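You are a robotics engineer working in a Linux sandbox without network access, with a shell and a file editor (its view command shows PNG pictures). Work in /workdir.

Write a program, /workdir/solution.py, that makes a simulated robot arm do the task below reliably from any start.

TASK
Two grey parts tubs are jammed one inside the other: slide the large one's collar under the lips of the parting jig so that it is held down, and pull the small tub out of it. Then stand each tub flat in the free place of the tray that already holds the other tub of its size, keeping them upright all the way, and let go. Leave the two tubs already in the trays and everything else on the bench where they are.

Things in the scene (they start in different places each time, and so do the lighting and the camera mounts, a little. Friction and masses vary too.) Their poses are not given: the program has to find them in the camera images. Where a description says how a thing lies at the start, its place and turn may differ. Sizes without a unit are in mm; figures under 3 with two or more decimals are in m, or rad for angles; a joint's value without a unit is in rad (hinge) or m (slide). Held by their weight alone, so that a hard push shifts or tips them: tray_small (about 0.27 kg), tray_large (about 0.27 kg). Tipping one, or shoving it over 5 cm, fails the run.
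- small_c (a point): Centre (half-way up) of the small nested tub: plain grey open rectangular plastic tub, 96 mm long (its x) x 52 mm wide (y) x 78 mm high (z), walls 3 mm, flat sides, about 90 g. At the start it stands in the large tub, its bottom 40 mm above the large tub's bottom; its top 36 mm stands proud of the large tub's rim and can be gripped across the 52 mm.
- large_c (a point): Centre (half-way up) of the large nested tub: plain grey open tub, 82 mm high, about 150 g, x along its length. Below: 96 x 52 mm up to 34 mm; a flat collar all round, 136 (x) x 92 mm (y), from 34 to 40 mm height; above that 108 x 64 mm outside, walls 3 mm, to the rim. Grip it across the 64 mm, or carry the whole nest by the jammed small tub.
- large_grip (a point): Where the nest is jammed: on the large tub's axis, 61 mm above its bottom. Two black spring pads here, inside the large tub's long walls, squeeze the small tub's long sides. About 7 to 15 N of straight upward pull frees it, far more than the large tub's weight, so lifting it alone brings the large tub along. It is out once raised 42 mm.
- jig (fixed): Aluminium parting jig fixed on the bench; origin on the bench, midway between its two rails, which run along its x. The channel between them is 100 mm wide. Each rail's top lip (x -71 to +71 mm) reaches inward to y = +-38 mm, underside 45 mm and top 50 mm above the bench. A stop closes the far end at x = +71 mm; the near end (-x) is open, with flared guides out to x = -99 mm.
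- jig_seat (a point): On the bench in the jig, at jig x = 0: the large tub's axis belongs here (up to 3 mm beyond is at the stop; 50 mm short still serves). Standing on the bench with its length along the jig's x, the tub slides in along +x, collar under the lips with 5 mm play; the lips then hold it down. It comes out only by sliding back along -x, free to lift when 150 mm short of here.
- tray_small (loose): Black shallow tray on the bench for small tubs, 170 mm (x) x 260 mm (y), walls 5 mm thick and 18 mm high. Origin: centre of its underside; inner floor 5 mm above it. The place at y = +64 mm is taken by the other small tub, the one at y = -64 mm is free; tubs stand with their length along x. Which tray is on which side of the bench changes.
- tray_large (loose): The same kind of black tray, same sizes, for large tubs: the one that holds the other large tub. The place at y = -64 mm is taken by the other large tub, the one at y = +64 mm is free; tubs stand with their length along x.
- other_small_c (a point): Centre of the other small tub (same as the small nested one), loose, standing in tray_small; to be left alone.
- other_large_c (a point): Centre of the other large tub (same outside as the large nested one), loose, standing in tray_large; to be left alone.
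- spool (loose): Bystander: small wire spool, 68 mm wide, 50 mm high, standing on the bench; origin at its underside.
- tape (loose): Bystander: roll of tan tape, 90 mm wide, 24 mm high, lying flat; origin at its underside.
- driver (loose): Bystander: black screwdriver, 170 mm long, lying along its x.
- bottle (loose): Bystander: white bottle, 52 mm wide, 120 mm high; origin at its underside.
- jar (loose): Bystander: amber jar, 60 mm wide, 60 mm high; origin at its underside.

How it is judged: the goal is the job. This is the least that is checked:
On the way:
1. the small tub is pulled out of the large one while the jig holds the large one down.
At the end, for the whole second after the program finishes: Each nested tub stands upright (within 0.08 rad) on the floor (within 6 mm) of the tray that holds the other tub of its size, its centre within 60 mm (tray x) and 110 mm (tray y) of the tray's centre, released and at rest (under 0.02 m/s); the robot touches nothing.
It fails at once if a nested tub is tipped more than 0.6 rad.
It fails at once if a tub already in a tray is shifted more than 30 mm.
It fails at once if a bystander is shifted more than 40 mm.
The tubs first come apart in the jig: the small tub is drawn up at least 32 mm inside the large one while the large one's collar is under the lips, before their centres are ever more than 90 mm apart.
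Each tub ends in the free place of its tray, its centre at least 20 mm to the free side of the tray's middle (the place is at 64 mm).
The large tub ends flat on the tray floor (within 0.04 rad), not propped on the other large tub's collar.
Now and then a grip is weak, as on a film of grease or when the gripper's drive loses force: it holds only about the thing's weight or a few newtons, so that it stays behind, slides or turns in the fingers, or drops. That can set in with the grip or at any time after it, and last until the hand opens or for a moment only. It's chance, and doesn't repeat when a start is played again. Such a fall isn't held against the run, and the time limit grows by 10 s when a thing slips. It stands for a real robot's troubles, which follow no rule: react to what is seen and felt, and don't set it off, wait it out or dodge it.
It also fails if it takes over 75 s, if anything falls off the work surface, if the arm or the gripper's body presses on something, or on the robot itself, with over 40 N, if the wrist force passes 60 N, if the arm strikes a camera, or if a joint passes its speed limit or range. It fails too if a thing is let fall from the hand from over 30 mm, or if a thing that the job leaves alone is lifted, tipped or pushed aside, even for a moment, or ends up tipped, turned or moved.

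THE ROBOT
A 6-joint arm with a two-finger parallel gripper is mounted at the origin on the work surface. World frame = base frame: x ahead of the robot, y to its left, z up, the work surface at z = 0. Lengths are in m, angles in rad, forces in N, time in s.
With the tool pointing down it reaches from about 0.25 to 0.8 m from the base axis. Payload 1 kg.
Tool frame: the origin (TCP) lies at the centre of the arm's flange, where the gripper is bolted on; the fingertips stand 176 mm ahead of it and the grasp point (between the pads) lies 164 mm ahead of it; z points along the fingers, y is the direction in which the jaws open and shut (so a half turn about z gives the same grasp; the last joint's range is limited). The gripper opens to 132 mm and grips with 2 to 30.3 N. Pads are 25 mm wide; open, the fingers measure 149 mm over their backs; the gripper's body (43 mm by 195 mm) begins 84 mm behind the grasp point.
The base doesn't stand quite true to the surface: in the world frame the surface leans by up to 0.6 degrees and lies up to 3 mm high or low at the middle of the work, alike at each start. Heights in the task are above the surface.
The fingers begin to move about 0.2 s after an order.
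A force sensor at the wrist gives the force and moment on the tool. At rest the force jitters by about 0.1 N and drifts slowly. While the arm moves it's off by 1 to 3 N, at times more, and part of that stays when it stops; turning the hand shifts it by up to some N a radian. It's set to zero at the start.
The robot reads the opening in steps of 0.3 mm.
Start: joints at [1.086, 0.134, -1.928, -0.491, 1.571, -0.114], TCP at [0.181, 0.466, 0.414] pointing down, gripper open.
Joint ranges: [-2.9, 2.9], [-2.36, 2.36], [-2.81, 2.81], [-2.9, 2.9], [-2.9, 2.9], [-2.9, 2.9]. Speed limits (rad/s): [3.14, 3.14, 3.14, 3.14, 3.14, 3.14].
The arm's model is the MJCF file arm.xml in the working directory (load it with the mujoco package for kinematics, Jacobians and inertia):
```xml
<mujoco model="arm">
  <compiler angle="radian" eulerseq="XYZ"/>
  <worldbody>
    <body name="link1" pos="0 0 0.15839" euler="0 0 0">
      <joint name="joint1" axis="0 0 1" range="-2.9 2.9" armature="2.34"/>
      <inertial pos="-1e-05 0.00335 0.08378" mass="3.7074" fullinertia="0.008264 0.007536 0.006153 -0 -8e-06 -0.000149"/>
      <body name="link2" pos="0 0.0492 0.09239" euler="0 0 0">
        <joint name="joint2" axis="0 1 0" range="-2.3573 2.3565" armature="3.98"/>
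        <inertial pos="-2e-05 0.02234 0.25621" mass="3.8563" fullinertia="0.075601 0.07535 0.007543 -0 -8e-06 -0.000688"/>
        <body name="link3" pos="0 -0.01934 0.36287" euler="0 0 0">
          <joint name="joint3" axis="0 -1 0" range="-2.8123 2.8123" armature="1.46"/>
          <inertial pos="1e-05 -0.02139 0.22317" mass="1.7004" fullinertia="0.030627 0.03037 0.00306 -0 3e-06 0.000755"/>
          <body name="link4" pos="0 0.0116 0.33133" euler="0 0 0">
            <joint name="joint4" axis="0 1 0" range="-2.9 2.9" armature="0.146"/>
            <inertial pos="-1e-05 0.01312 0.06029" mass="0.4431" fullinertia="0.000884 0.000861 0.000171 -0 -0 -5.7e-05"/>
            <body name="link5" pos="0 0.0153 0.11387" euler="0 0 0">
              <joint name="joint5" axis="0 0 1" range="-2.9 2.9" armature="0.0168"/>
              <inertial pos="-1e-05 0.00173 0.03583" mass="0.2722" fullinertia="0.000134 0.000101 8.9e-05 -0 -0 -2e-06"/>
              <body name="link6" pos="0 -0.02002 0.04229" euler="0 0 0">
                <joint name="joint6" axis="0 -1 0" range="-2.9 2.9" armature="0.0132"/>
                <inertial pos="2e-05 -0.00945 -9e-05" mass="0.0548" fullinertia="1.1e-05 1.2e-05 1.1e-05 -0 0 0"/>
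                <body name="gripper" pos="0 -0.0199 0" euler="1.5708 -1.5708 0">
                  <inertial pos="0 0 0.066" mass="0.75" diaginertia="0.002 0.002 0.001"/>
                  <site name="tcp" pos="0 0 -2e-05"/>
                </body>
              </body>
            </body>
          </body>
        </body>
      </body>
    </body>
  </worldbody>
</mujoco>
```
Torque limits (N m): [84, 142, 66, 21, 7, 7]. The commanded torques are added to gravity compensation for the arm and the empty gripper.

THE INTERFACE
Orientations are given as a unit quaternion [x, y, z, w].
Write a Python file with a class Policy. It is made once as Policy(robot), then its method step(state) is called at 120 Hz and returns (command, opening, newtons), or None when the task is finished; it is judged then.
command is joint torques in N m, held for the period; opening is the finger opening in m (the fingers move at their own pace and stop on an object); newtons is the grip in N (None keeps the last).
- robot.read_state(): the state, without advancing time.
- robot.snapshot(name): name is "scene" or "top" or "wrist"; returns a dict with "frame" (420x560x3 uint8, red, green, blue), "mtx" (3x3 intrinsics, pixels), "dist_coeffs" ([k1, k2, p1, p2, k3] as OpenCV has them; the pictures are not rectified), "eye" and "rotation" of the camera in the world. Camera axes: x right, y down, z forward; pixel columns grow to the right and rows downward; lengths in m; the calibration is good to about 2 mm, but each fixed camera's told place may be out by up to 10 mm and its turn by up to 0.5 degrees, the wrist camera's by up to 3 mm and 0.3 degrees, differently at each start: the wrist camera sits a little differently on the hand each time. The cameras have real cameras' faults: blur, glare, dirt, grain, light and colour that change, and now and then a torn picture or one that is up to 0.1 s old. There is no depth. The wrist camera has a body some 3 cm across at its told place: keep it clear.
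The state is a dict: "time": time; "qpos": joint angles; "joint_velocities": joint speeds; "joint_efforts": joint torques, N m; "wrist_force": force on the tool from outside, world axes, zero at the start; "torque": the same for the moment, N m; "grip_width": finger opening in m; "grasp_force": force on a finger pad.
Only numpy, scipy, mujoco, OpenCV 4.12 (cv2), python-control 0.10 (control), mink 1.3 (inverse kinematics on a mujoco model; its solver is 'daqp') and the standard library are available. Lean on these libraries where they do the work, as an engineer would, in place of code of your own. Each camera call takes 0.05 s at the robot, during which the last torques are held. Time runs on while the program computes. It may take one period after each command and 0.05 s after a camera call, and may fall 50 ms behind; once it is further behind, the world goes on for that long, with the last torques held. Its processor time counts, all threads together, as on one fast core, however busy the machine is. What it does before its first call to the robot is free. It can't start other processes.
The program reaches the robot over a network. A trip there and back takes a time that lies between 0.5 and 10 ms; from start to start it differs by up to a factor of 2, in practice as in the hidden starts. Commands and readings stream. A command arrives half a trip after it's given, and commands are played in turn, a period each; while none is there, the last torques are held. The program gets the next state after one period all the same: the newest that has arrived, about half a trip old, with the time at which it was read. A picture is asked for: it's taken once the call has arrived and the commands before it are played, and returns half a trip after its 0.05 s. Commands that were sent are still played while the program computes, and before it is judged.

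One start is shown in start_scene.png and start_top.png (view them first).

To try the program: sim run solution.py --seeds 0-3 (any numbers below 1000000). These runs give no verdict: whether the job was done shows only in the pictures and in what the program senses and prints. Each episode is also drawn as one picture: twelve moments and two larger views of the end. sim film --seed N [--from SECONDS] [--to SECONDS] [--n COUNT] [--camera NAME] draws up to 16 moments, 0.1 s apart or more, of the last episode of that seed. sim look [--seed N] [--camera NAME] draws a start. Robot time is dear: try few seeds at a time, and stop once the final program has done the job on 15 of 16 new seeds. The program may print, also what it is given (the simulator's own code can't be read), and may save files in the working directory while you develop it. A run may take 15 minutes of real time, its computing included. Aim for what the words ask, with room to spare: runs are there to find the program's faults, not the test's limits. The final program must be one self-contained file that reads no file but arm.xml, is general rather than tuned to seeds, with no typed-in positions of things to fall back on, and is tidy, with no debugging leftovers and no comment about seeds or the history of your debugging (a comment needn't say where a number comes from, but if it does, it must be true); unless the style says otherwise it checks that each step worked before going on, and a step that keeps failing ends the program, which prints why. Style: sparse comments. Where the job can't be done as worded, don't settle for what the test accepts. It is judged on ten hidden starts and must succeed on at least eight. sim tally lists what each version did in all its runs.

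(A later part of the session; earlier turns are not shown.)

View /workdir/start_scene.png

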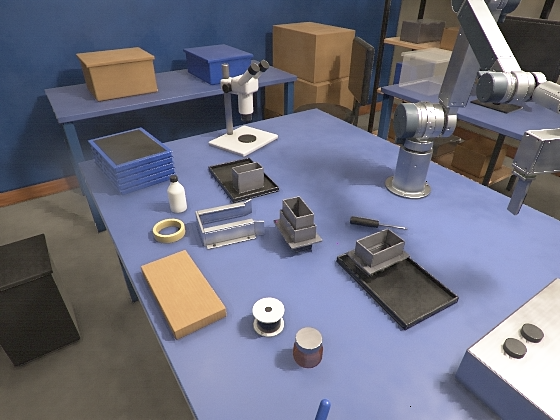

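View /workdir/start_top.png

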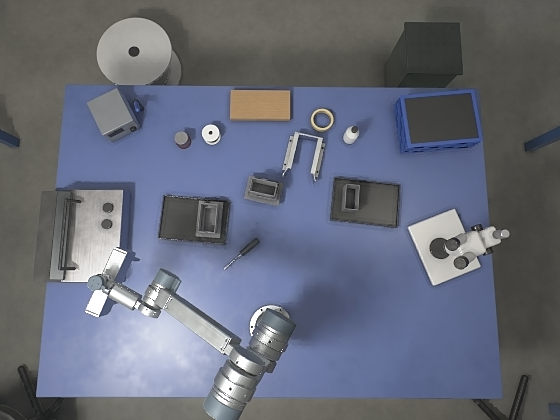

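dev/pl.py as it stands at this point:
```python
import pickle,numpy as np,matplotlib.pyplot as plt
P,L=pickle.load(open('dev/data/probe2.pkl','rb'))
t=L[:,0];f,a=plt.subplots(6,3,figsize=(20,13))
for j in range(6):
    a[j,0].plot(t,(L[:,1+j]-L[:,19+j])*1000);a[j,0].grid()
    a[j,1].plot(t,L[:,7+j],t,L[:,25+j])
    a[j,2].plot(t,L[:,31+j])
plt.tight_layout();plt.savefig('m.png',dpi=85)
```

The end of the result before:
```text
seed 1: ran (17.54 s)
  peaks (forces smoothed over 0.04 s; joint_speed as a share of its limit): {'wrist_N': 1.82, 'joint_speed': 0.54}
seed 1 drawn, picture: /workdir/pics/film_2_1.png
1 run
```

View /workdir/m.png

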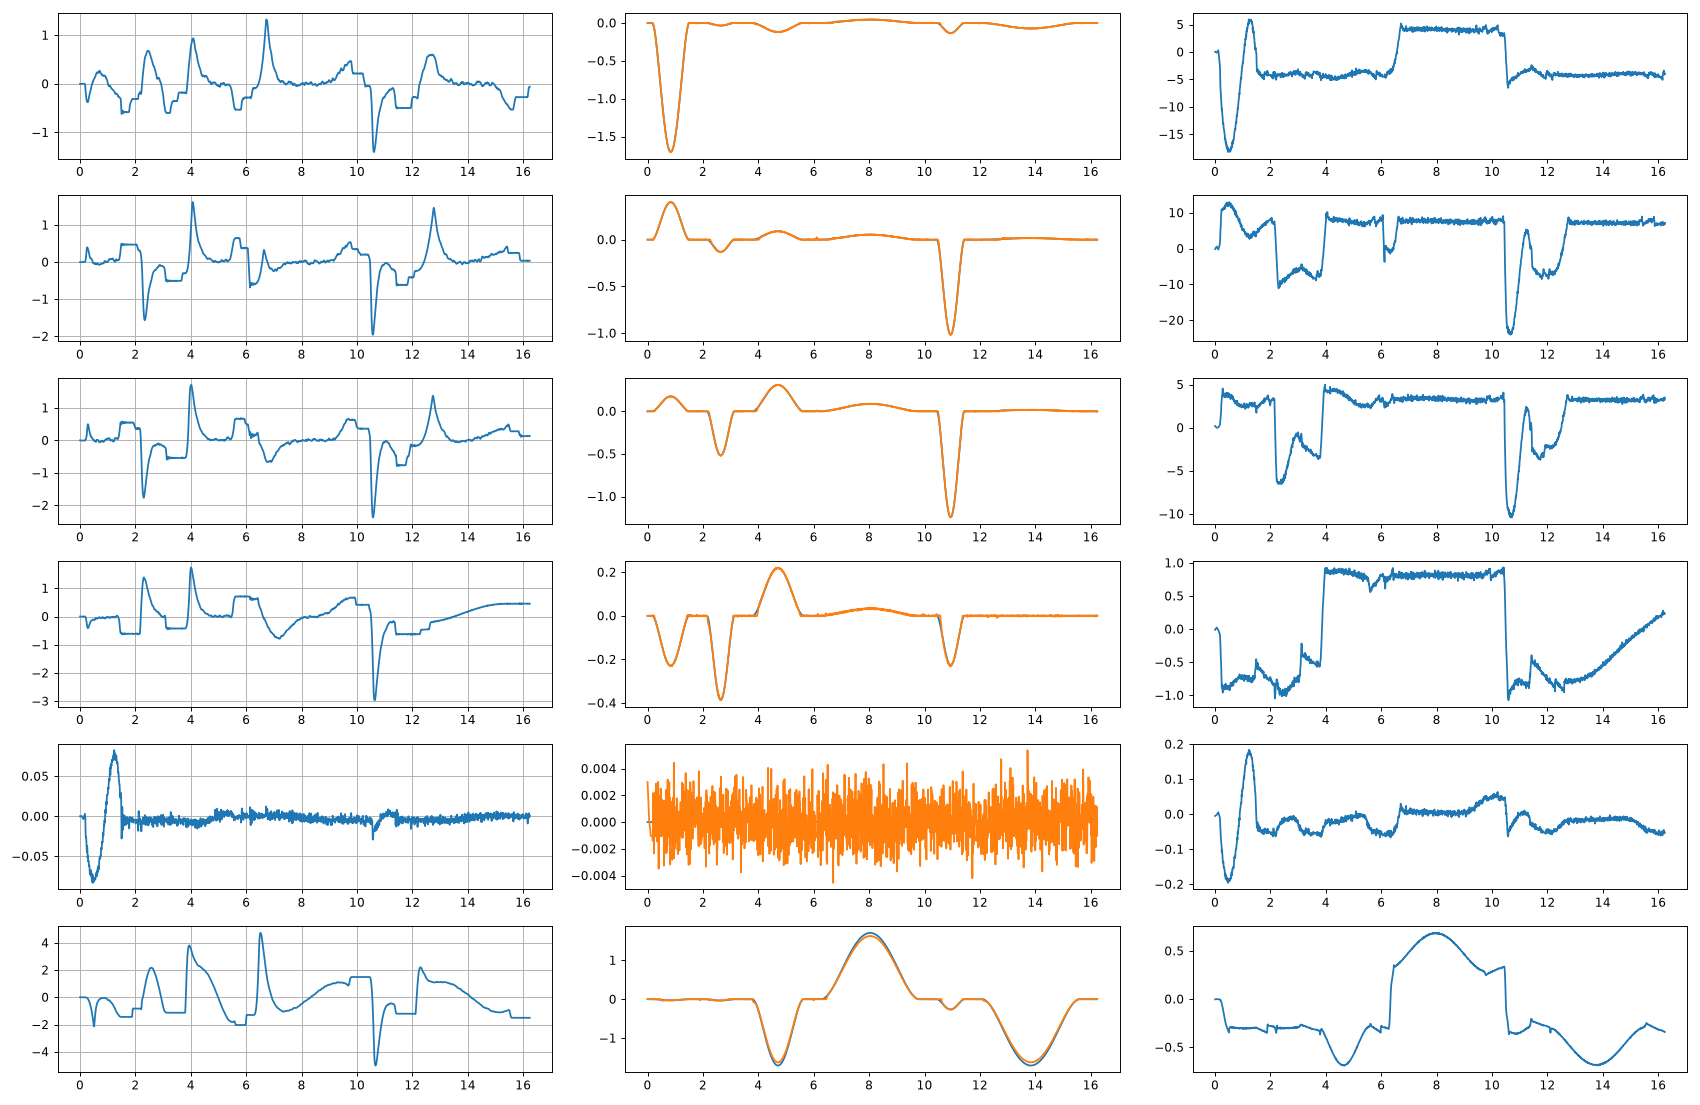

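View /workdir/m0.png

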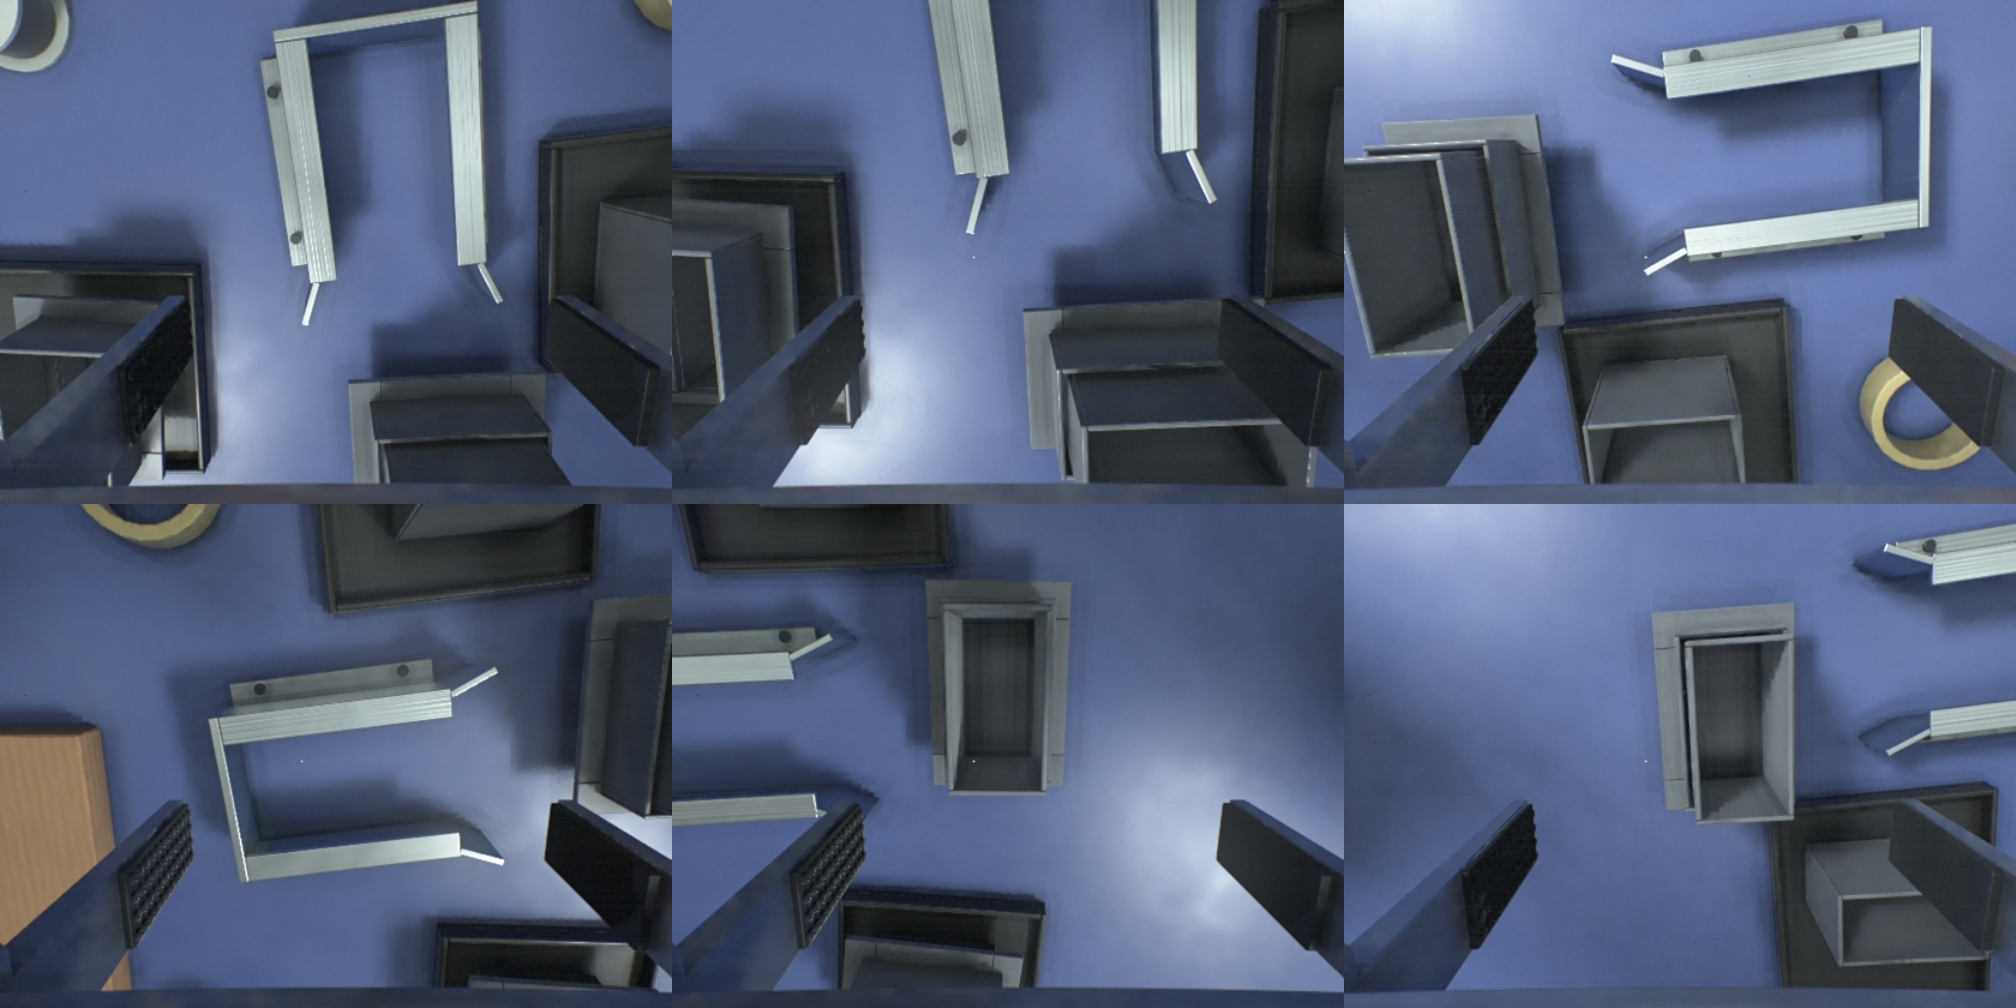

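```bash
cd /workdir; cat > dev/rect.py <<'E'
import pickle,cv2,numpy as np,matplotlib.pyplot as plt
from scipy.spatial.transform import Rotation as Rot
P,L=pickle.load(open('dev/data/probe2.pkl','rb'))
def back(p,uv,z):
    n=cv2.undistortPoints(np.array(uv,float).reshape(-1,1,2),p['mtx'],np.array(p['dist_coeffs']))[:,0];d=np.c_[n,np.ones(len(n))]@Rot.from_quat(p['rotation']).as_matrix().T
    return p['eye']+d*((z-p['eye'][2])/d[:,2:])
f,a=plt.subplots(2,2,figsize=(20,16))
for ax,(i,uv,z) in zip(a.ravel(),[(3,[(335,279),(458,265)],.05),(5,[(1667-1344,98),(1685-1344,229)],.05),(6,[(451,716-504),(459,833-504)],.05),(6,[(451,716-504),(459,833-504)],.004)]):
    p=P[i];w=back(p,np.array(uv)/1.2,.05);y=w[0]-w[1];print(np.linalg.norm(y));y/=np.linalg.norm(y);y*=np.sign(y[1]);x=np.array([y[1],-y[0],0]);o=w.mean(0)+.071*x;print(o,np.arctan2(x[1],x[0]))
    X,Y=np.meshgrid(np.arange(-110,100,.25),np.arange(-90,90,.25));W=o+X.reshape(-1,1)*x/1e3+Y.reshape(-1,1)*y/1e3;W[:,2]=z
    c=(W-p['eye'])@Rot.from_quat(p['rotation']).as_matrix();u=cv2.projectPoints(c,np.zeros(3),np.zeros(3),p['mtx'],np.array(p['dist_coeffs']))[0].reshape(*X.shape,2).astype('f4')
    ax.imshow(cv2.remap(p['frame'],u,None,cv2.INTER_CUBIC),origin='lower',extent=[-110,100,-90,90]);ax.set_xticks(range(-110,101,10));ax.set_yticks(range(-90,91,10));ax.grid(alpha=.3,c='r')
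plt.tight_layout();plt.savefig('m.png',dpi=95)
E
python dev/rect.py
```

View /workdir/m.png

```text
0.07788351126591449
[ 0.62665565 -0.03608783  0.05      ] 0.12004558396448527
0.07719292085504674
[ 0.62488946 -0.03756945  0.05      ] 0.13851832228376776
0.07762560229637286
[ 0.62833641 -0.03709597  0.05      ] 0.13390489968162606
0.07762560229637286
[ 0.62833641 -0.03709597  0.05      ] 0.13390489968162606
```

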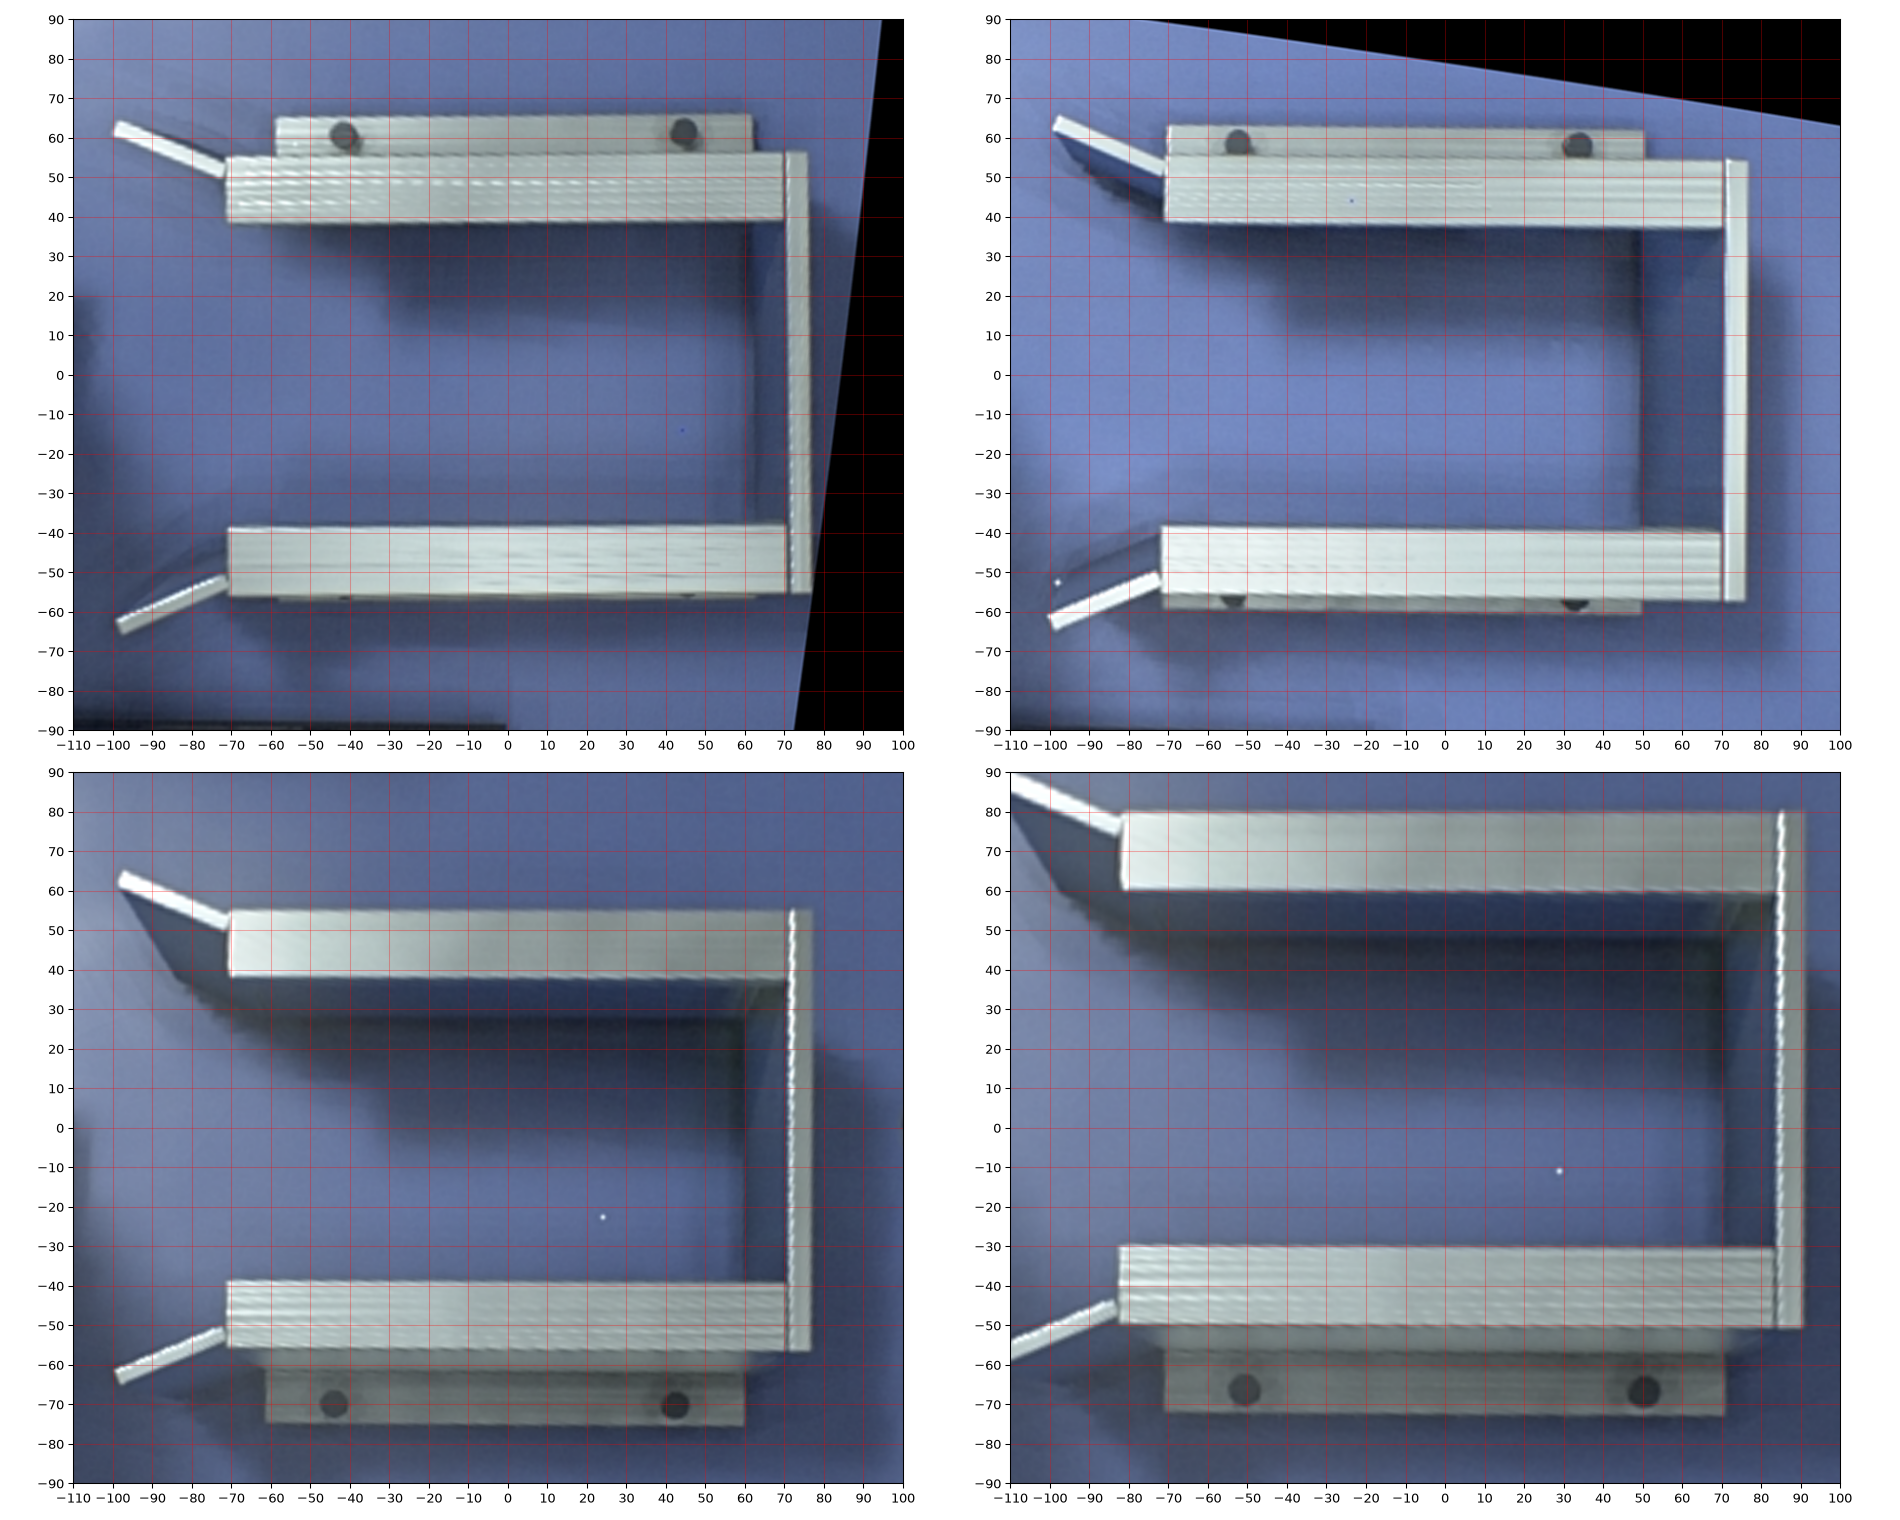

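```bash
cd /workdir; cat > dev/vision.py <<'E'
"""Part two jammed tubs in the jig and stand each in its tray.

The top camera finds things roughly, the wrist camera fits edge models to them,
and the arm moves under force guards. Every step is a generator of commands.
"""
from collections import namedtuple

import cv2
import mink
import mujoco
import numpy as np
from scipy import ndimage
from scipy.spatial.transform import Rotation

cv2.setNumThreads(1)

MM = 1e-3
DT = 1 / 120


# ---------------------------------------------------------------- geometry

def pose(x=0.0, y=0.0, z=0.0, yaw=0.0):
    c, s = np.cos(yaw), np.sin(yaw)
    return np.array([[c, -s, 0, x], [s, c, 0, y], [0, 0, 1, z], [0, 0, 0, 1.0]])


def yaw_of(T):
    return np.arctan2(T[1, 0], T[0, 0])


def flat(T):
    """x, y, z and yaw of a pose."""
    return np.r_[T[:3, 3], yaw_of(T)]


def apply(T, points):
    return points @ T[:3, :3].T + T[:3, 3]


def relative(frame, T):
    return np.linalg.inv(frame) @ T


def facing(T, yaw):
    """T or T turned half round, whichever heads nearer to yaw."""
    return T if np.cos(yaw_of(T) - yaw) >= 0 else T @ pose(yaw=np.pi)


def outward(T):
    return facing(T, np.arctan2(T[1, 3], T[0, 3]))


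def chain(corners, z):
    return [((*a, z), (*b, z)) for a, b in zip(corners, corners[1:])]


def rect(x, y, z):
    return chain([(x, y), (-x, y), (-x, -y), (x, -y), (x, y)], z)


def ring(radius, z):
    return chain([(radius * np.cos(a), radius * np.sin(a)) for a in np.linspace(0, 2 * np.pi, 17)], z)


def block(x, y, bottom, top):
    return (-x, -y, bottom), (x, y, top)


def mirrored(pairs):
    return pairs + [tuple((x, -y, z) for x, y, z in pair) for pair in pairs]


class Shape:
    """Level edges to look for and boxes that fill the thing, both given in mm."""

    def __init__(self, name, edges, boxes):
        self.name, self.edges, self.box_corners = name, edges, boxes
        self.boxes = np.sort(np.array(boxes, float), axis=1) * MM
        points, along = [], []
        for a, b in np.array(edges, float) * MM:
            length = np.linalg.norm(b - a)
            n = max(1, round(length / (6 * MM)))
            points += [a + (b - a) * (i + 0.5) / n for i in range(n)]
            along += [(b - a) / length] * n
        self.points, self.along = np.array(points), np.array(along)
        self.radius = np.linalg.norm(self.points[:, :2], axis=1).max()
        self.height = self.boxes[:, 1, 2].max()

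    def covers(self, T, points, margin):
        """For each box, which of the points lie within margin of its plan view."""
        p = (points[:, :2] - T[:2, 3]) @ T[:2, :2]
        gap = np.maximum(self.boxes[:, None, 0, :2] - p, p - self.boxes[:, None, 1, :2])
        return np.linalg.norm(gap.clip(0), axis=2) <= margin


SMALL = Shape("small tub", rect(48, 26, 78) + rect(45, 23, 78) + rect(48, 26, 0), [block(48, 26, 0, 78)])
LARGE = Shape("large tub", rect(54, 32, 82) + rect(51, 29, 82) + rect(68, 46, 40),
              [block(48, 26, 0, 34), block(68, 46, 34, 40), block(54, 32, 40, 82)])
NEST = Shape("nest", rect(48, 26, 118) + rect(45, 23, 118) + rect(54, 32, 82) + rect(68, 46, 40),
             LARGE.box_corners + [block(48, 26, 82, 118)])
TRAY = Shape("tray", rect(85, 130, 18) + rect(80, 125, 18), [block(85, 130, 0, 18)])
JIG = Shape("jig",
            mirrored(chain([(77, 0), (77, 56), (-71, 56), (-71, 38), (71, 38), (71, 0)], 50)
                     + chain([(-72, 50.4), (-99, 61.2)], 50) + chain([(-72, 54.7), (-97.5, 64.9)], 50)),
            mirrored([((-71, 38, 45), (71, 56, 50)), ((-71, 50, 0), (71, 56, 45)), ((-99, 52, 0), (-71, 65, 50))])
            + [((71, -56, 0), (77, 56, 50))])
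# The round bystanders are hard to tell apart from above, so each counts as tall as the bottle.
BYSTANDERS = [Shape(name, ring(radius, z), [block(36, 36, 0, 120)])
              for name, radius, z in (("tape", 45, 24), ("spool", 34, 50), ("jar", 29, 55), ("bottle", 26, 70))]


# ------------------------------------------------------------------ vision

Fit = namedtuple("Fit", "pose quality")


def gradients(image):
    return cv2.Sobel(image, cv2.CV_32F, 1, 0, scale=1 / 8), cv2.Sobel(image, cv2.CV_32F, 0, 1, scale=1 / 8)


def channel_sum(image):
    return cv2.transform(image, np.ones((1, 3), np.float32))


class View:
    """A calibrated picture; solids are (pose, boxes) of things that may hide others."""

    def __init__(self, shots, solids=()):
        last = shots[-1]
        a, b, c = (shot["frame"] for shot in shots)
        median = np.maximum(np.minimum(a, b), np.minimum(np.maximum(a, b), c))
        self.image = 16 * np.sqrt(median.astype(np.float32) + 8)
        self.K = np.array(last["mtx"], float)
        self.distortion = np.array(last["dist_coeffs"], float)
        self.eye = np.array(last["eye"], float)
        self.R = Rotation.from_quat(last["rotation"]).as_matrix()
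        self.solids = list(solids)
        self.size = median.shape[1::-1]
        if self.distortion.any():
            self.image = cv2.undistort(self.image, self.K, self.distortion)
        self.gx, self.gy = gradients(cv2.GaussianBlur(self.image, (0, 0), 0.7))
        self.noise = np.median(np.sqrt(channel_sum(self.gx ** 2 + self.gy ** 2))[::4, ::4])

    def project(self, points):
        p = (points - self.eye) @ self.R @ self.K.T
        return p[:, :2] / p[:, 2:]

    def visible(self, shape, T):
        points = apply(T, shape.points)
        uv = self.project(points)
        seen = np.all((uv > 8) & (uv < np.array(self.size) - 8), axis=1)
        for frame, boxes in self.solids + [(T, shape.boxes)]:
            inverse = np.linalg.inv(frame)
            start = apply(inverse, points)
            ray = apply(inverse, self.eye) - start + 1e-12
            a = (boxes[:, None, 0] + 0.3 * MM - start) / ray
            b = (boxes[:, None, 1] - 0.3 * MM - start) / ray
            enter, leave = np.minimum(a, b).max(axis=2), np.maximum(a, b).min(axis=2)
            seen &= ~np.any((enter < leave) & (leave > 0) & (enter < 1), axis=0)
        return seen

    def edge_plan(self, corner, cells, step, z):
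        """Edge direction, as cos and sin of twice the normal's angle, on a grid in a level plane."""
        origin = np.r_[corner, z] - self.eye
        H = self.K @ self.R.T @ np.c_[(0, step, 0), (step, 0, 0), origin]
        pixels = step * self.K[0, 0] / abs(origin[2])
        image = cv2.GaussianBlur(self.image, (0, 0), 0.5 * pixels)
        plan = cv2.warpPerspective(image, H, (cells[1], cells[0]), flags=cv2.INTER_LINEAR | cv2.WARP_INVERSE_MAP,
                                   borderMode=cv2.BORDER_REPLICATE)
        gy, gx = gradients(plan)
        xx, yy, xy = channel_sum(gx * gx), channel_sum(gy * gy), channel_sum(gx * gy)
        power = xx + yy
        scale = power + 0.7 * cv2.GaussianBlur(power, (0, 0), 2) + 3 * np.median(power[::3, ::3]) + 1
        return (xx - yy) / scale, 2 * xy / scale

    def sweep(self, shape, centre, reach, step, yaws):
        """Best edge score and its yaw for each place on a grid about centre."""
        half = np.ceil(np.broadcast_to(reach, 2) / step).astype(int)
        pad = int(shape.radius / step) + 2
        n = 2 * half + 1
        corner = centre[:2] - (half + pad) * step
        plans = {z: self.edge_plan(corner, n + 2 * pad, step, centre[2] + z) for z in set(shape.points[:, 2])}
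        scores = np.zeros((len(yaws), *n), np.float32)
        for score, yaw in zip(scores, yaws):
            T = pose(*centre, yaw)
            seen = self.visible(shape, T)
            cells = np.rint(shape.points[seen] @ T[:2, :3].T / step).astype(int) + pad
            normals = 2 * (np.arctan2(shape.along[seen, 1], shape.along[seen, 0]) + yaw) + np.pi
            last = None
            for (i, j), z, angle in zip(cells.tolist(), shape.points[seen, 2].tolist(), normals.tolist()):
                if (z, angle) != last:
                    last = z, angle
                    response = cv2.addWeighted(plans[z][0], np.cos(angle), plans[z][1], np.sin(angle), 0)
                score += response[i:i + n[0], j:j + n[1]]
            score /= max(seen.sum(), 30)
        grid = centre[:2] + (np.indices(n).reshape(2, -1).T - half) * step
        return grid, scores.max(axis=0).ravel(), np.asarray(yaws)[scores.argmax(axis=0).ravel()]

    def match_edges(self, shape, T, seen, window):
        """Distance in pixels from each model point to a picture edge, and its Jacobian to the pose."""
        points = apply(T, shape.points[seen])
        uv = self.project(points)
        tangent = self.project(points + MM * shape.along[seen] @ T[:3, :3].T) - uv
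        normal = tangent[:, ::-1] * (1, -1) / np.linalg.norm(tangent, axis=1, keepdims=True)
        steps = np.arange(-7, 7.1, 0.5)
        taps = (uv[:, None] + steps[:, None] * normal[:, None]).astype(np.float32)
        gx, gy = (cv2.remap(g, taps, None, cv2.INTER_LINEAR) for g in (self.gx, self.gy))
        nx, ny = normal.T[:, :, None, None]
        across, along = np.linalg.norm(gx * nx + gy * ny, axis=2), np.linalg.norm(gy * nx - gx * ny, axis=2)
        before, middle, after = across[:, :-2], across[:, 1:-1], across[:, 2:]
        peak = (middle > before) & (middle >= after) & (middle > 2.5 * self.noise) & (middle > 2 * along[:, 1:-1])
        peak &= middle > 0.2 * across.max(axis=1, keepdims=True)
        offset = steps[1:-1] + 0.25 * (after - before) / np.maximum(2 * middle - before - after, 1e-6)
        merit = peak * np.sqrt(middle) * np.exp(-0.5 * (offset / window) ** 2)
        best = np.arange(len(uv)), merit.argmax(axis=1)
        error = np.where(peak[best], offset[best], 100.0)
        shift = np.stack([np.sum((self.project(points + 1e-4 * axis) - uv) * normal, axis=1) / 1e-4
                          for axis in T[:3, :3].T], axis=1)
        return error, np.c_[shift, np.cross(shape.points[seen], shift)]

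    def refine(self, shape, T, tilt=0.002):
        """Gauss-Newton edge fit; tilt is the pitch to expect. Quality is the share of edge points found."""
        seen = self.visible(shape, T)
        if seen.sum() < 20:
            return Fit(T, 0.0)
        prior = 1 / np.array([0.02, 0.02, 0.003, 0.002, tilt, 0.2]) ** 2
        total = np.zeros(6)
        for window in (4, 3, 2.5, 2, 1.5, 1.5, 1.2, 1.2):
            error, J = self.match_edges(shape, T, seen, window)
            weight = np.clip(1 - (error / (1.6 * window)) ** 2, 0, 1) ** 2
            step = np.linalg.solve(J.T * weight @ J + np.diag(prior), J.T * weight @ error - prior * total)
            total += step
            change = pose(*step[:3])
            change[:3, :3] = Rotation.from_rotvec(step[3:]).as_matrix()
            T = T @ change
        return Fit(T, np.mean(np.abs(error - J @ step) < 1.0))

    def locate(self, shape, guess, reach, turn, tilt=0.002):
        """Fit shape within reach (m) and turn (rad) of guess."""
        step = 2 * MM
        count = int(np.ceil(turn * shape.radius / (1.5 * step)))
        yaws = yaw_of(guess) + np.linspace(-turn, turn, 2 * count + 1)
        grid, score, yaw = self.sweep(shape, guess[:3, 3], reach, step, yaws)
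        fits = []
        for _ in range(3):
            i = score.argmax()
            fits.append(self.refine(shape, pose(*grid[i], guess[2, 3], yaw[i]), tilt))
            score[np.linalg.norm(grid - grid[i], axis=1) < 1.2 * step] = -1
        return max(fits, key=lambda fit: fit.quality)

    def spot(self, shape, taken, turn=np.pi, count=1):
        """Likeliest places for shape anywhere within the arm's reach, clear of the (shape, pose) in taken."""
        step = 3.5 * MM
        yaws = np.arange(0, turn, 1.3 * step / shape.radius) if turn else [0.0]
        grid, score, yaw = self.sweep(shape, np.array([0.5, 0, 0]), (0.3, 0.5), step, yaws)
        score[np.linalg.norm(grid, axis=1) > 0.85] = -1
        for other, T in taken:
            score[other.covers(T, grid, 20 * MM).any(axis=0)] = -1
        found = []
        for _ in range(count):
            i = score.argmax()
            found.append(Fit(pose(*grid[i], 0, yaw[i]), score[i]))
            score[np.linalg.norm(grid - grid[i], axis=1) < shape.radius] = -1
        return found
E
cat > dev/t_top.py <<'E'
import sys,pickle,time;sys.path.insert(0,'dev')
from vision import *
P,L=pickle.load(open('dev/data/probe2.pkl','rb'))
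def draw(im,v,sh,T,col,k=1):
    for u in v.project(apply(T,sh.points)): cv2.circle(im,tuple(int(x) for x in (u+.5)*k),1,col,-1)
ims=[]
for s in range(1,61):
    p=dict(P[0]);f=cv2.imread(f'dev/top/{s}.png');p['frame']=f[:,:,::-1].copy()
    t=time.time();v=View([p]*3);im=cv2.resize(f,None,fx=1.3,fy=1.3)
    tr=v.spot(TRAY,[],count=3);tk=[(TRAY,x.pose) for x in tr[:2]]
    j=v.spot(JIG,tk,2*np.pi,2);tk+=[(JIG,j[0].pose)]
    n=v.spot(NEST,tk,count=2);tk+=[(NEST,n[0].pose)];bs=[]
    for b in BYSTANDERS:
        x=v.spot(b,tk,0)[0];tk+=[(b,x.pose)];bs+=[x]
    print(s,round(time.time()-t,2),*[np.round([x.quality for x in a],2) for a in(tr,j,n,bs)],flat(j[0].pose).round(2))
    for sh,T in tk: draw(im,v,sh,T,{'tray':(0,255,0),'jig':(0,0,255),'nest':(0,255,255)}.get(sh.name,(255,0,255)),1.3)
    ims.append(im[130:377,169:559])
for k in range(2): cv2.imwrite(f'm{k}.png',np.vstack([np.hstack(ims[i:i+5]) for i in range(30*k,30*k+30,5)]))
E
python dev/t_top.py
```

View /workdir/m0.png

```text
1 1.04 [0.58 0.5  0.31] [0.59 0.3 ] [0.42 0.39] [0.55 0.   0.   0.  ] [ 0.62 -0.02  0.    0.12]
2 0.97 [0.46 0.44 0.22] [0.56 0.27] [0.36 0.28] [0.56 0.   0.   0.  ] [ 0.59 -0.01  0.   -0.04]
3 0.95 [0.48 0.46 0.25] [0.58 0.29] [0.38 0.27] [0.56 0.   0.   0.  ] [ 0.65 -0.16  0.   -0.2 ]
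4 1.0 [0.53 0.49 0.25] [0.5  0.32] [0.4 0.3] [0.54 0.   0.   0.  ] [ 0.65 -0.07  0.    0.04]
5 1.01 [0.54 0.45 0.28] [0.51 0.34] [0.45 0.3 ] [0.49 0.   0.   0.  ] [ 0.64 -0.03  0.    0.04]
6 1.0 [0.43 0.37 0.25] [0.55 0.23] [0.3  0.27] [0.49 0.   0.   0.  ] [0.67 0.08 0.   0.04]
7 1.0 [0.5  0.49 0.27] [0.5  0.37] [0.41 0.29] [0.5 0.  0.  0. ] [ 0.62  0.06  0.   -0.16]
8 1.03 [0.51 0.47 0.24] [0.56 0.35] [0.42 0.28] [0.55 0.   0.   0.  ] [ 0.64 -0.07  0.    0.16]
9 1.11 [0.43 0.37 0.24] [0.37 0.21] [0.35 0.23] [0.39 0.   0.   0.  ] [ 0.53 -0.08  0.   -0.12]
10 1.06 [0.53 0.43 0.25] [0.51 0.3 ] [0.39 0.37] [0.44 0.   0.   0.  ] [ 0.65 -0.12  0.   -0.2 ]
11 1.02 [0.52 0.52 0.27] [0.37 0.29] [0.41 0.28] [0.39 0.   0.   0.  ] [0.6  0.01 0.   0.24]
12 1.05 [0.49 0.45 0.28] [0.56 0.3 ] [0.4  0.26] [0.51 0.   0.   0.  ] [ 0.66 -0.02  0.    0.04]
13 1.04 [0.42 0.4  0.23] [0.57 0.25] [0.34 0.26] [0.6 0.  0.  0. ] [ 0.62  0.02  0.   -0.12]
14 1.03 [0.49 0.49 0.28] [0.51 0.29] [0.42 0.31] [0.51 0.   0.   0.  ] [ 0.71  0.06  0.   -0.04]
15 1.03 [0.49 0.44 0.22] [0.44 0.29] [0.41 0.33] [0.49 0.   0.   0.  ] [ 0.64 -0.07  0.   -0.12]
16 1.05 [0.5  0.44 0.24] [0.54 0.29] [0.34 0.24] [0.56 0.   0.   0.  ] [ 0.66 -0.06  0.    0.24]
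17 1.02 [0.57 0.47 0.27] [0.58 0.28] [0.41 0.34] [0.49 0.   0.   0.  ] [ 0.65 -0.17  0.   -0.2 ]
18 1.02 [0.62 0.47 0.24] [0.45 0.33] [0.36 0.25] [0.42 0.   0.   0.  ] [ 0.68 -0.03  0.   -0.24]
19 1.0 [0.53 0.49 0.26] [0.53 0.34] [0.38 0.33] [0.55 0.   0.   0.  ] [ 0.54 -0.03  0.   -0.24]
20 1.07 [0.56 0.46 0.28] [0.55 0.39] [0.36 0.36] [0.53 0.   0.   0.  ] [ 0.61  0.11  0.   -0.04]
21 1.04 [0.5  0.44 0.25] [0.41 0.33] [0.37 0.29] [0.57 0.   0.   0.  ] [ 0.66  0.14  0.   -0.04]
22 1.02 [0.51 0.47 0.29] [0.55 0.25] [0.4  0.27] [0.5 0.  0.  0. ] [ 0.56  0.1   0.   -0.04]
23 1.03 [0.49 0.48 0.22] [0.52 0.32] [0.41 0.26] [0.47 0.   0.   0.  ] [ 0.69  0.12  0.   -0.28]
24 1.03 [0.49 0.45 0.27] [0.62 0.34] [0.44 0.27] [0.57 0.   0.   0.  ] [ 0.67 -0.06  0.    0.04]
25 1.01 [0.47 0.44 0.21] [0.5  0.26] [0.38 0.25] [0.5 0.  0.  0. ] [0.64 0.1  0.   0.16]
26 1.0 [0.52 0.51 0.3 ] [0.57 0.31] [0.39 0.31] [0.56 0.   0.   0.  ] [ 0.54 -0.08  0.   -0.16]
27 1.03 [0.51 0.47 0.36] [0.46 0.33] [0.39 0.28] [0.55 0.   0.   0.  ] [ 0.71 -0.04  0.    0.04]
28 1.02 [0.5  0.47 0.26] [0.58 0.29] [0.41 0.33] [0.56 0.   0.   0.  ] [ 0.58  0.02  0.   -0.2 ]
29 1.03 [0.55 0.45 0.3 ] [0.53 0.34] [0.41 0.29] [0.51 0.   0.   0.  ] [ 0.67 -0.03  0.    0.24]
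30 1.03 [0.5  0.49 0.25] [0.59 0.33] [0.4  0.25] [0.51 0.   0.   0.  ] [ 0.66  0.06  0.   -0.16]
31 1.0 [0.46 0.41 0.23] [0.48 0.28] [0.47 0.32] [0.49 0.   0.   0.  ] [ 0.65 -0.05  0.    0.16]
32 1.0 [0.51 0.46 0.27] [0.54 0.34] [0.42 0.3 ] [0.53 0.   0.   0.  ] [0.63 0.09 0.   0.16]
33 0.94 [0.59 0.45 0.26] [0.53 0.33] [0.37 0.36] [0.5 0.  0.  0. ] [ 0.63 -0.12  0.   -0.08]
34 0.94 [0.48 0.46 0.25] [0.51 0.34] [0.33 0.32] [0.49 0.   0.   0.  ] [ 0.65 -0.    0.   -0.16]
35 0.98 [0.49 0.46 0.23] [0.56 0.36] [0.45 0.28] [0.51 0.   0.   0.  ] [0.65 0.07 0.   0.08]
36 0.96 [0.48 0.42 0.27] [0.5  0.36] [0.4  0.31] [0.37 0.   0.   0.  ] [0.69 0.09 0.   0.16]
37 0.95 [0.51 0.49 0.3 ] [0.55 0.39] [0.44 0.28] [0.52 0.   0.   0.  ] [ 0.65 -0.04  0.    0.  ]
38 0.97 [0.56 0.47 0.32] [0.55 0.36] [0.4  0.29] [0.5 0.  0.  0. ] [ 0.71 -0.08  0.   -0.04]
39 0.96 [0.53 0.48 0.25] [0.47 0.27] [0.41 0.22] [0.55 0.   0.   0.  ] [0.66 0.04 0.   0.16]
40 0.96 [0.52 0.5  0.31] [0.6 0.3] [0.44 0.25] [0.56 0.   0.   0.  ] [ 0.64  0.07  0.   -0.2 ]
41 0.94 [0.48 0.41 0.27] [0.38 0.3 ] [0.44 0.26] [0.47 0.   0.   0.  ] [ 0.68  0.06  0.   -0.12]
42 0.94 [0.51 0.49 0.29] [0.53 0.28] [0.39 0.31] [0.6 0.  0.  0. ] [0.67 0.12 0.   0.08]
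43 0.98 [0.49 0.49 0.31] [0.54 0.35] [0.43 0.27] [0.51 0.   0.   0.  ] [ 0.68  0.15  0.   -0.04]
44 0.99 [0.49 0.48 0.28] [0.5  0.33] [0.46 0.25] [0.34 0.   0.   0.  ] [ 0.68 -0.07  0.   -0.16]
45 0.95 [0.5  0.46 0.25] [0.57 0.32] [0.41 0.32] [0.41 0.   0.   0.  ] [ 0.66 -0.1   0.   -0.24]
46 0.96 [0.58 0.52 0.25] [0.55 0.39] [0.37 0.29] [0.51 0.   0.   0.  ] [ 0.71  0.07  0.   -0.12]
47 1.0 [0.45 0.43 0.26] [0.53 0.34] [0.44 0.3 ] [0.56 0.   0.   0.  ] [0.67 0.07 0.   0.08]
48 0.99 [0.52 0.5  0.28] [0.61 0.3 ] [0.44 0.29] [0.56 0.   0.   0.  ] [ 0.68 -0.09  0.   -0.28]
49 1.02 [0.48 0.46 0.32] [0.49 0.29] [0.39 0.3 ] [0.58 0.   0.   0.  ] [ 0.67 -0.04  0.    0.16]
50 1.04 [0.47 0.46 0.27] [0.59 0.33] [0.4  0.27] [0.53 0.   0.   0.  ] [ 0.68 -0.06  0.   -0.04]
51 1.0 [0.55 0.5  0.31] [0.58 0.35] [0.43 0.3 ] [0.58 0.   0.   0.  ] [0.63 0.04 0.   0.08]
52 0.98 [0.5  0.48 0.32] [0.58 0.39] [0.44 0.28] [0.52 0.   0.   0.  ] [0.65 0.09 0.   0.  ]
53 0.96 [0.49 0.46 0.31] [0.54 0.33] [0.43 0.27] [0.55 0.   0.   0.  ] [ 0.68  0.04  0.   -0.08]
54 0.96 [0.51 0.5  0.3 ] [0.47 0.33] [0.32 0.3 ] [0.49 0.   0.   0.  ] [ 0.69 -0.06  0.   -0.  ]
55 0.96 [0.53 0.5  0.32] [0.53 0.31] [0.33 0.26] [0.56 0.   0.   0.  ] [ 0.68  0.03  0.   -0.04]
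56 0.93 [0.52 0.47 0.23] [0.47 0.29] [0.3 0.3] [0.45 0.   0.   0.  ] [ 0.64  0.12  0.   -0.08]
57 0.94 [0.49 0.45 0.35] [0.54 0.28] [0.3  0.26] [0.5 0.  0.  0. ] [ 0.68  0.05  0.   -0.08]
58 0.93 [0.48 0.46 0.25] [0.44 0.33] [0.4  0.28] [0.56 0.   0.   0.  ] [ 0.57 -0.12  0.   -0.12]
59 0.94 [0.54 0.45 0.31] [0.52 0.4 ] [0.42 0.25] [0.54 0.   0.   0.  ] [ 0.68  0.04  0.   -0.2 ]
60 0.95 [0.5  0.48 0.24] [0.58 0.3 ] [0.45 0.29] [0.56 0.   0.   0.  ] [ 0.67 -0.07  0.   -0.16]
```

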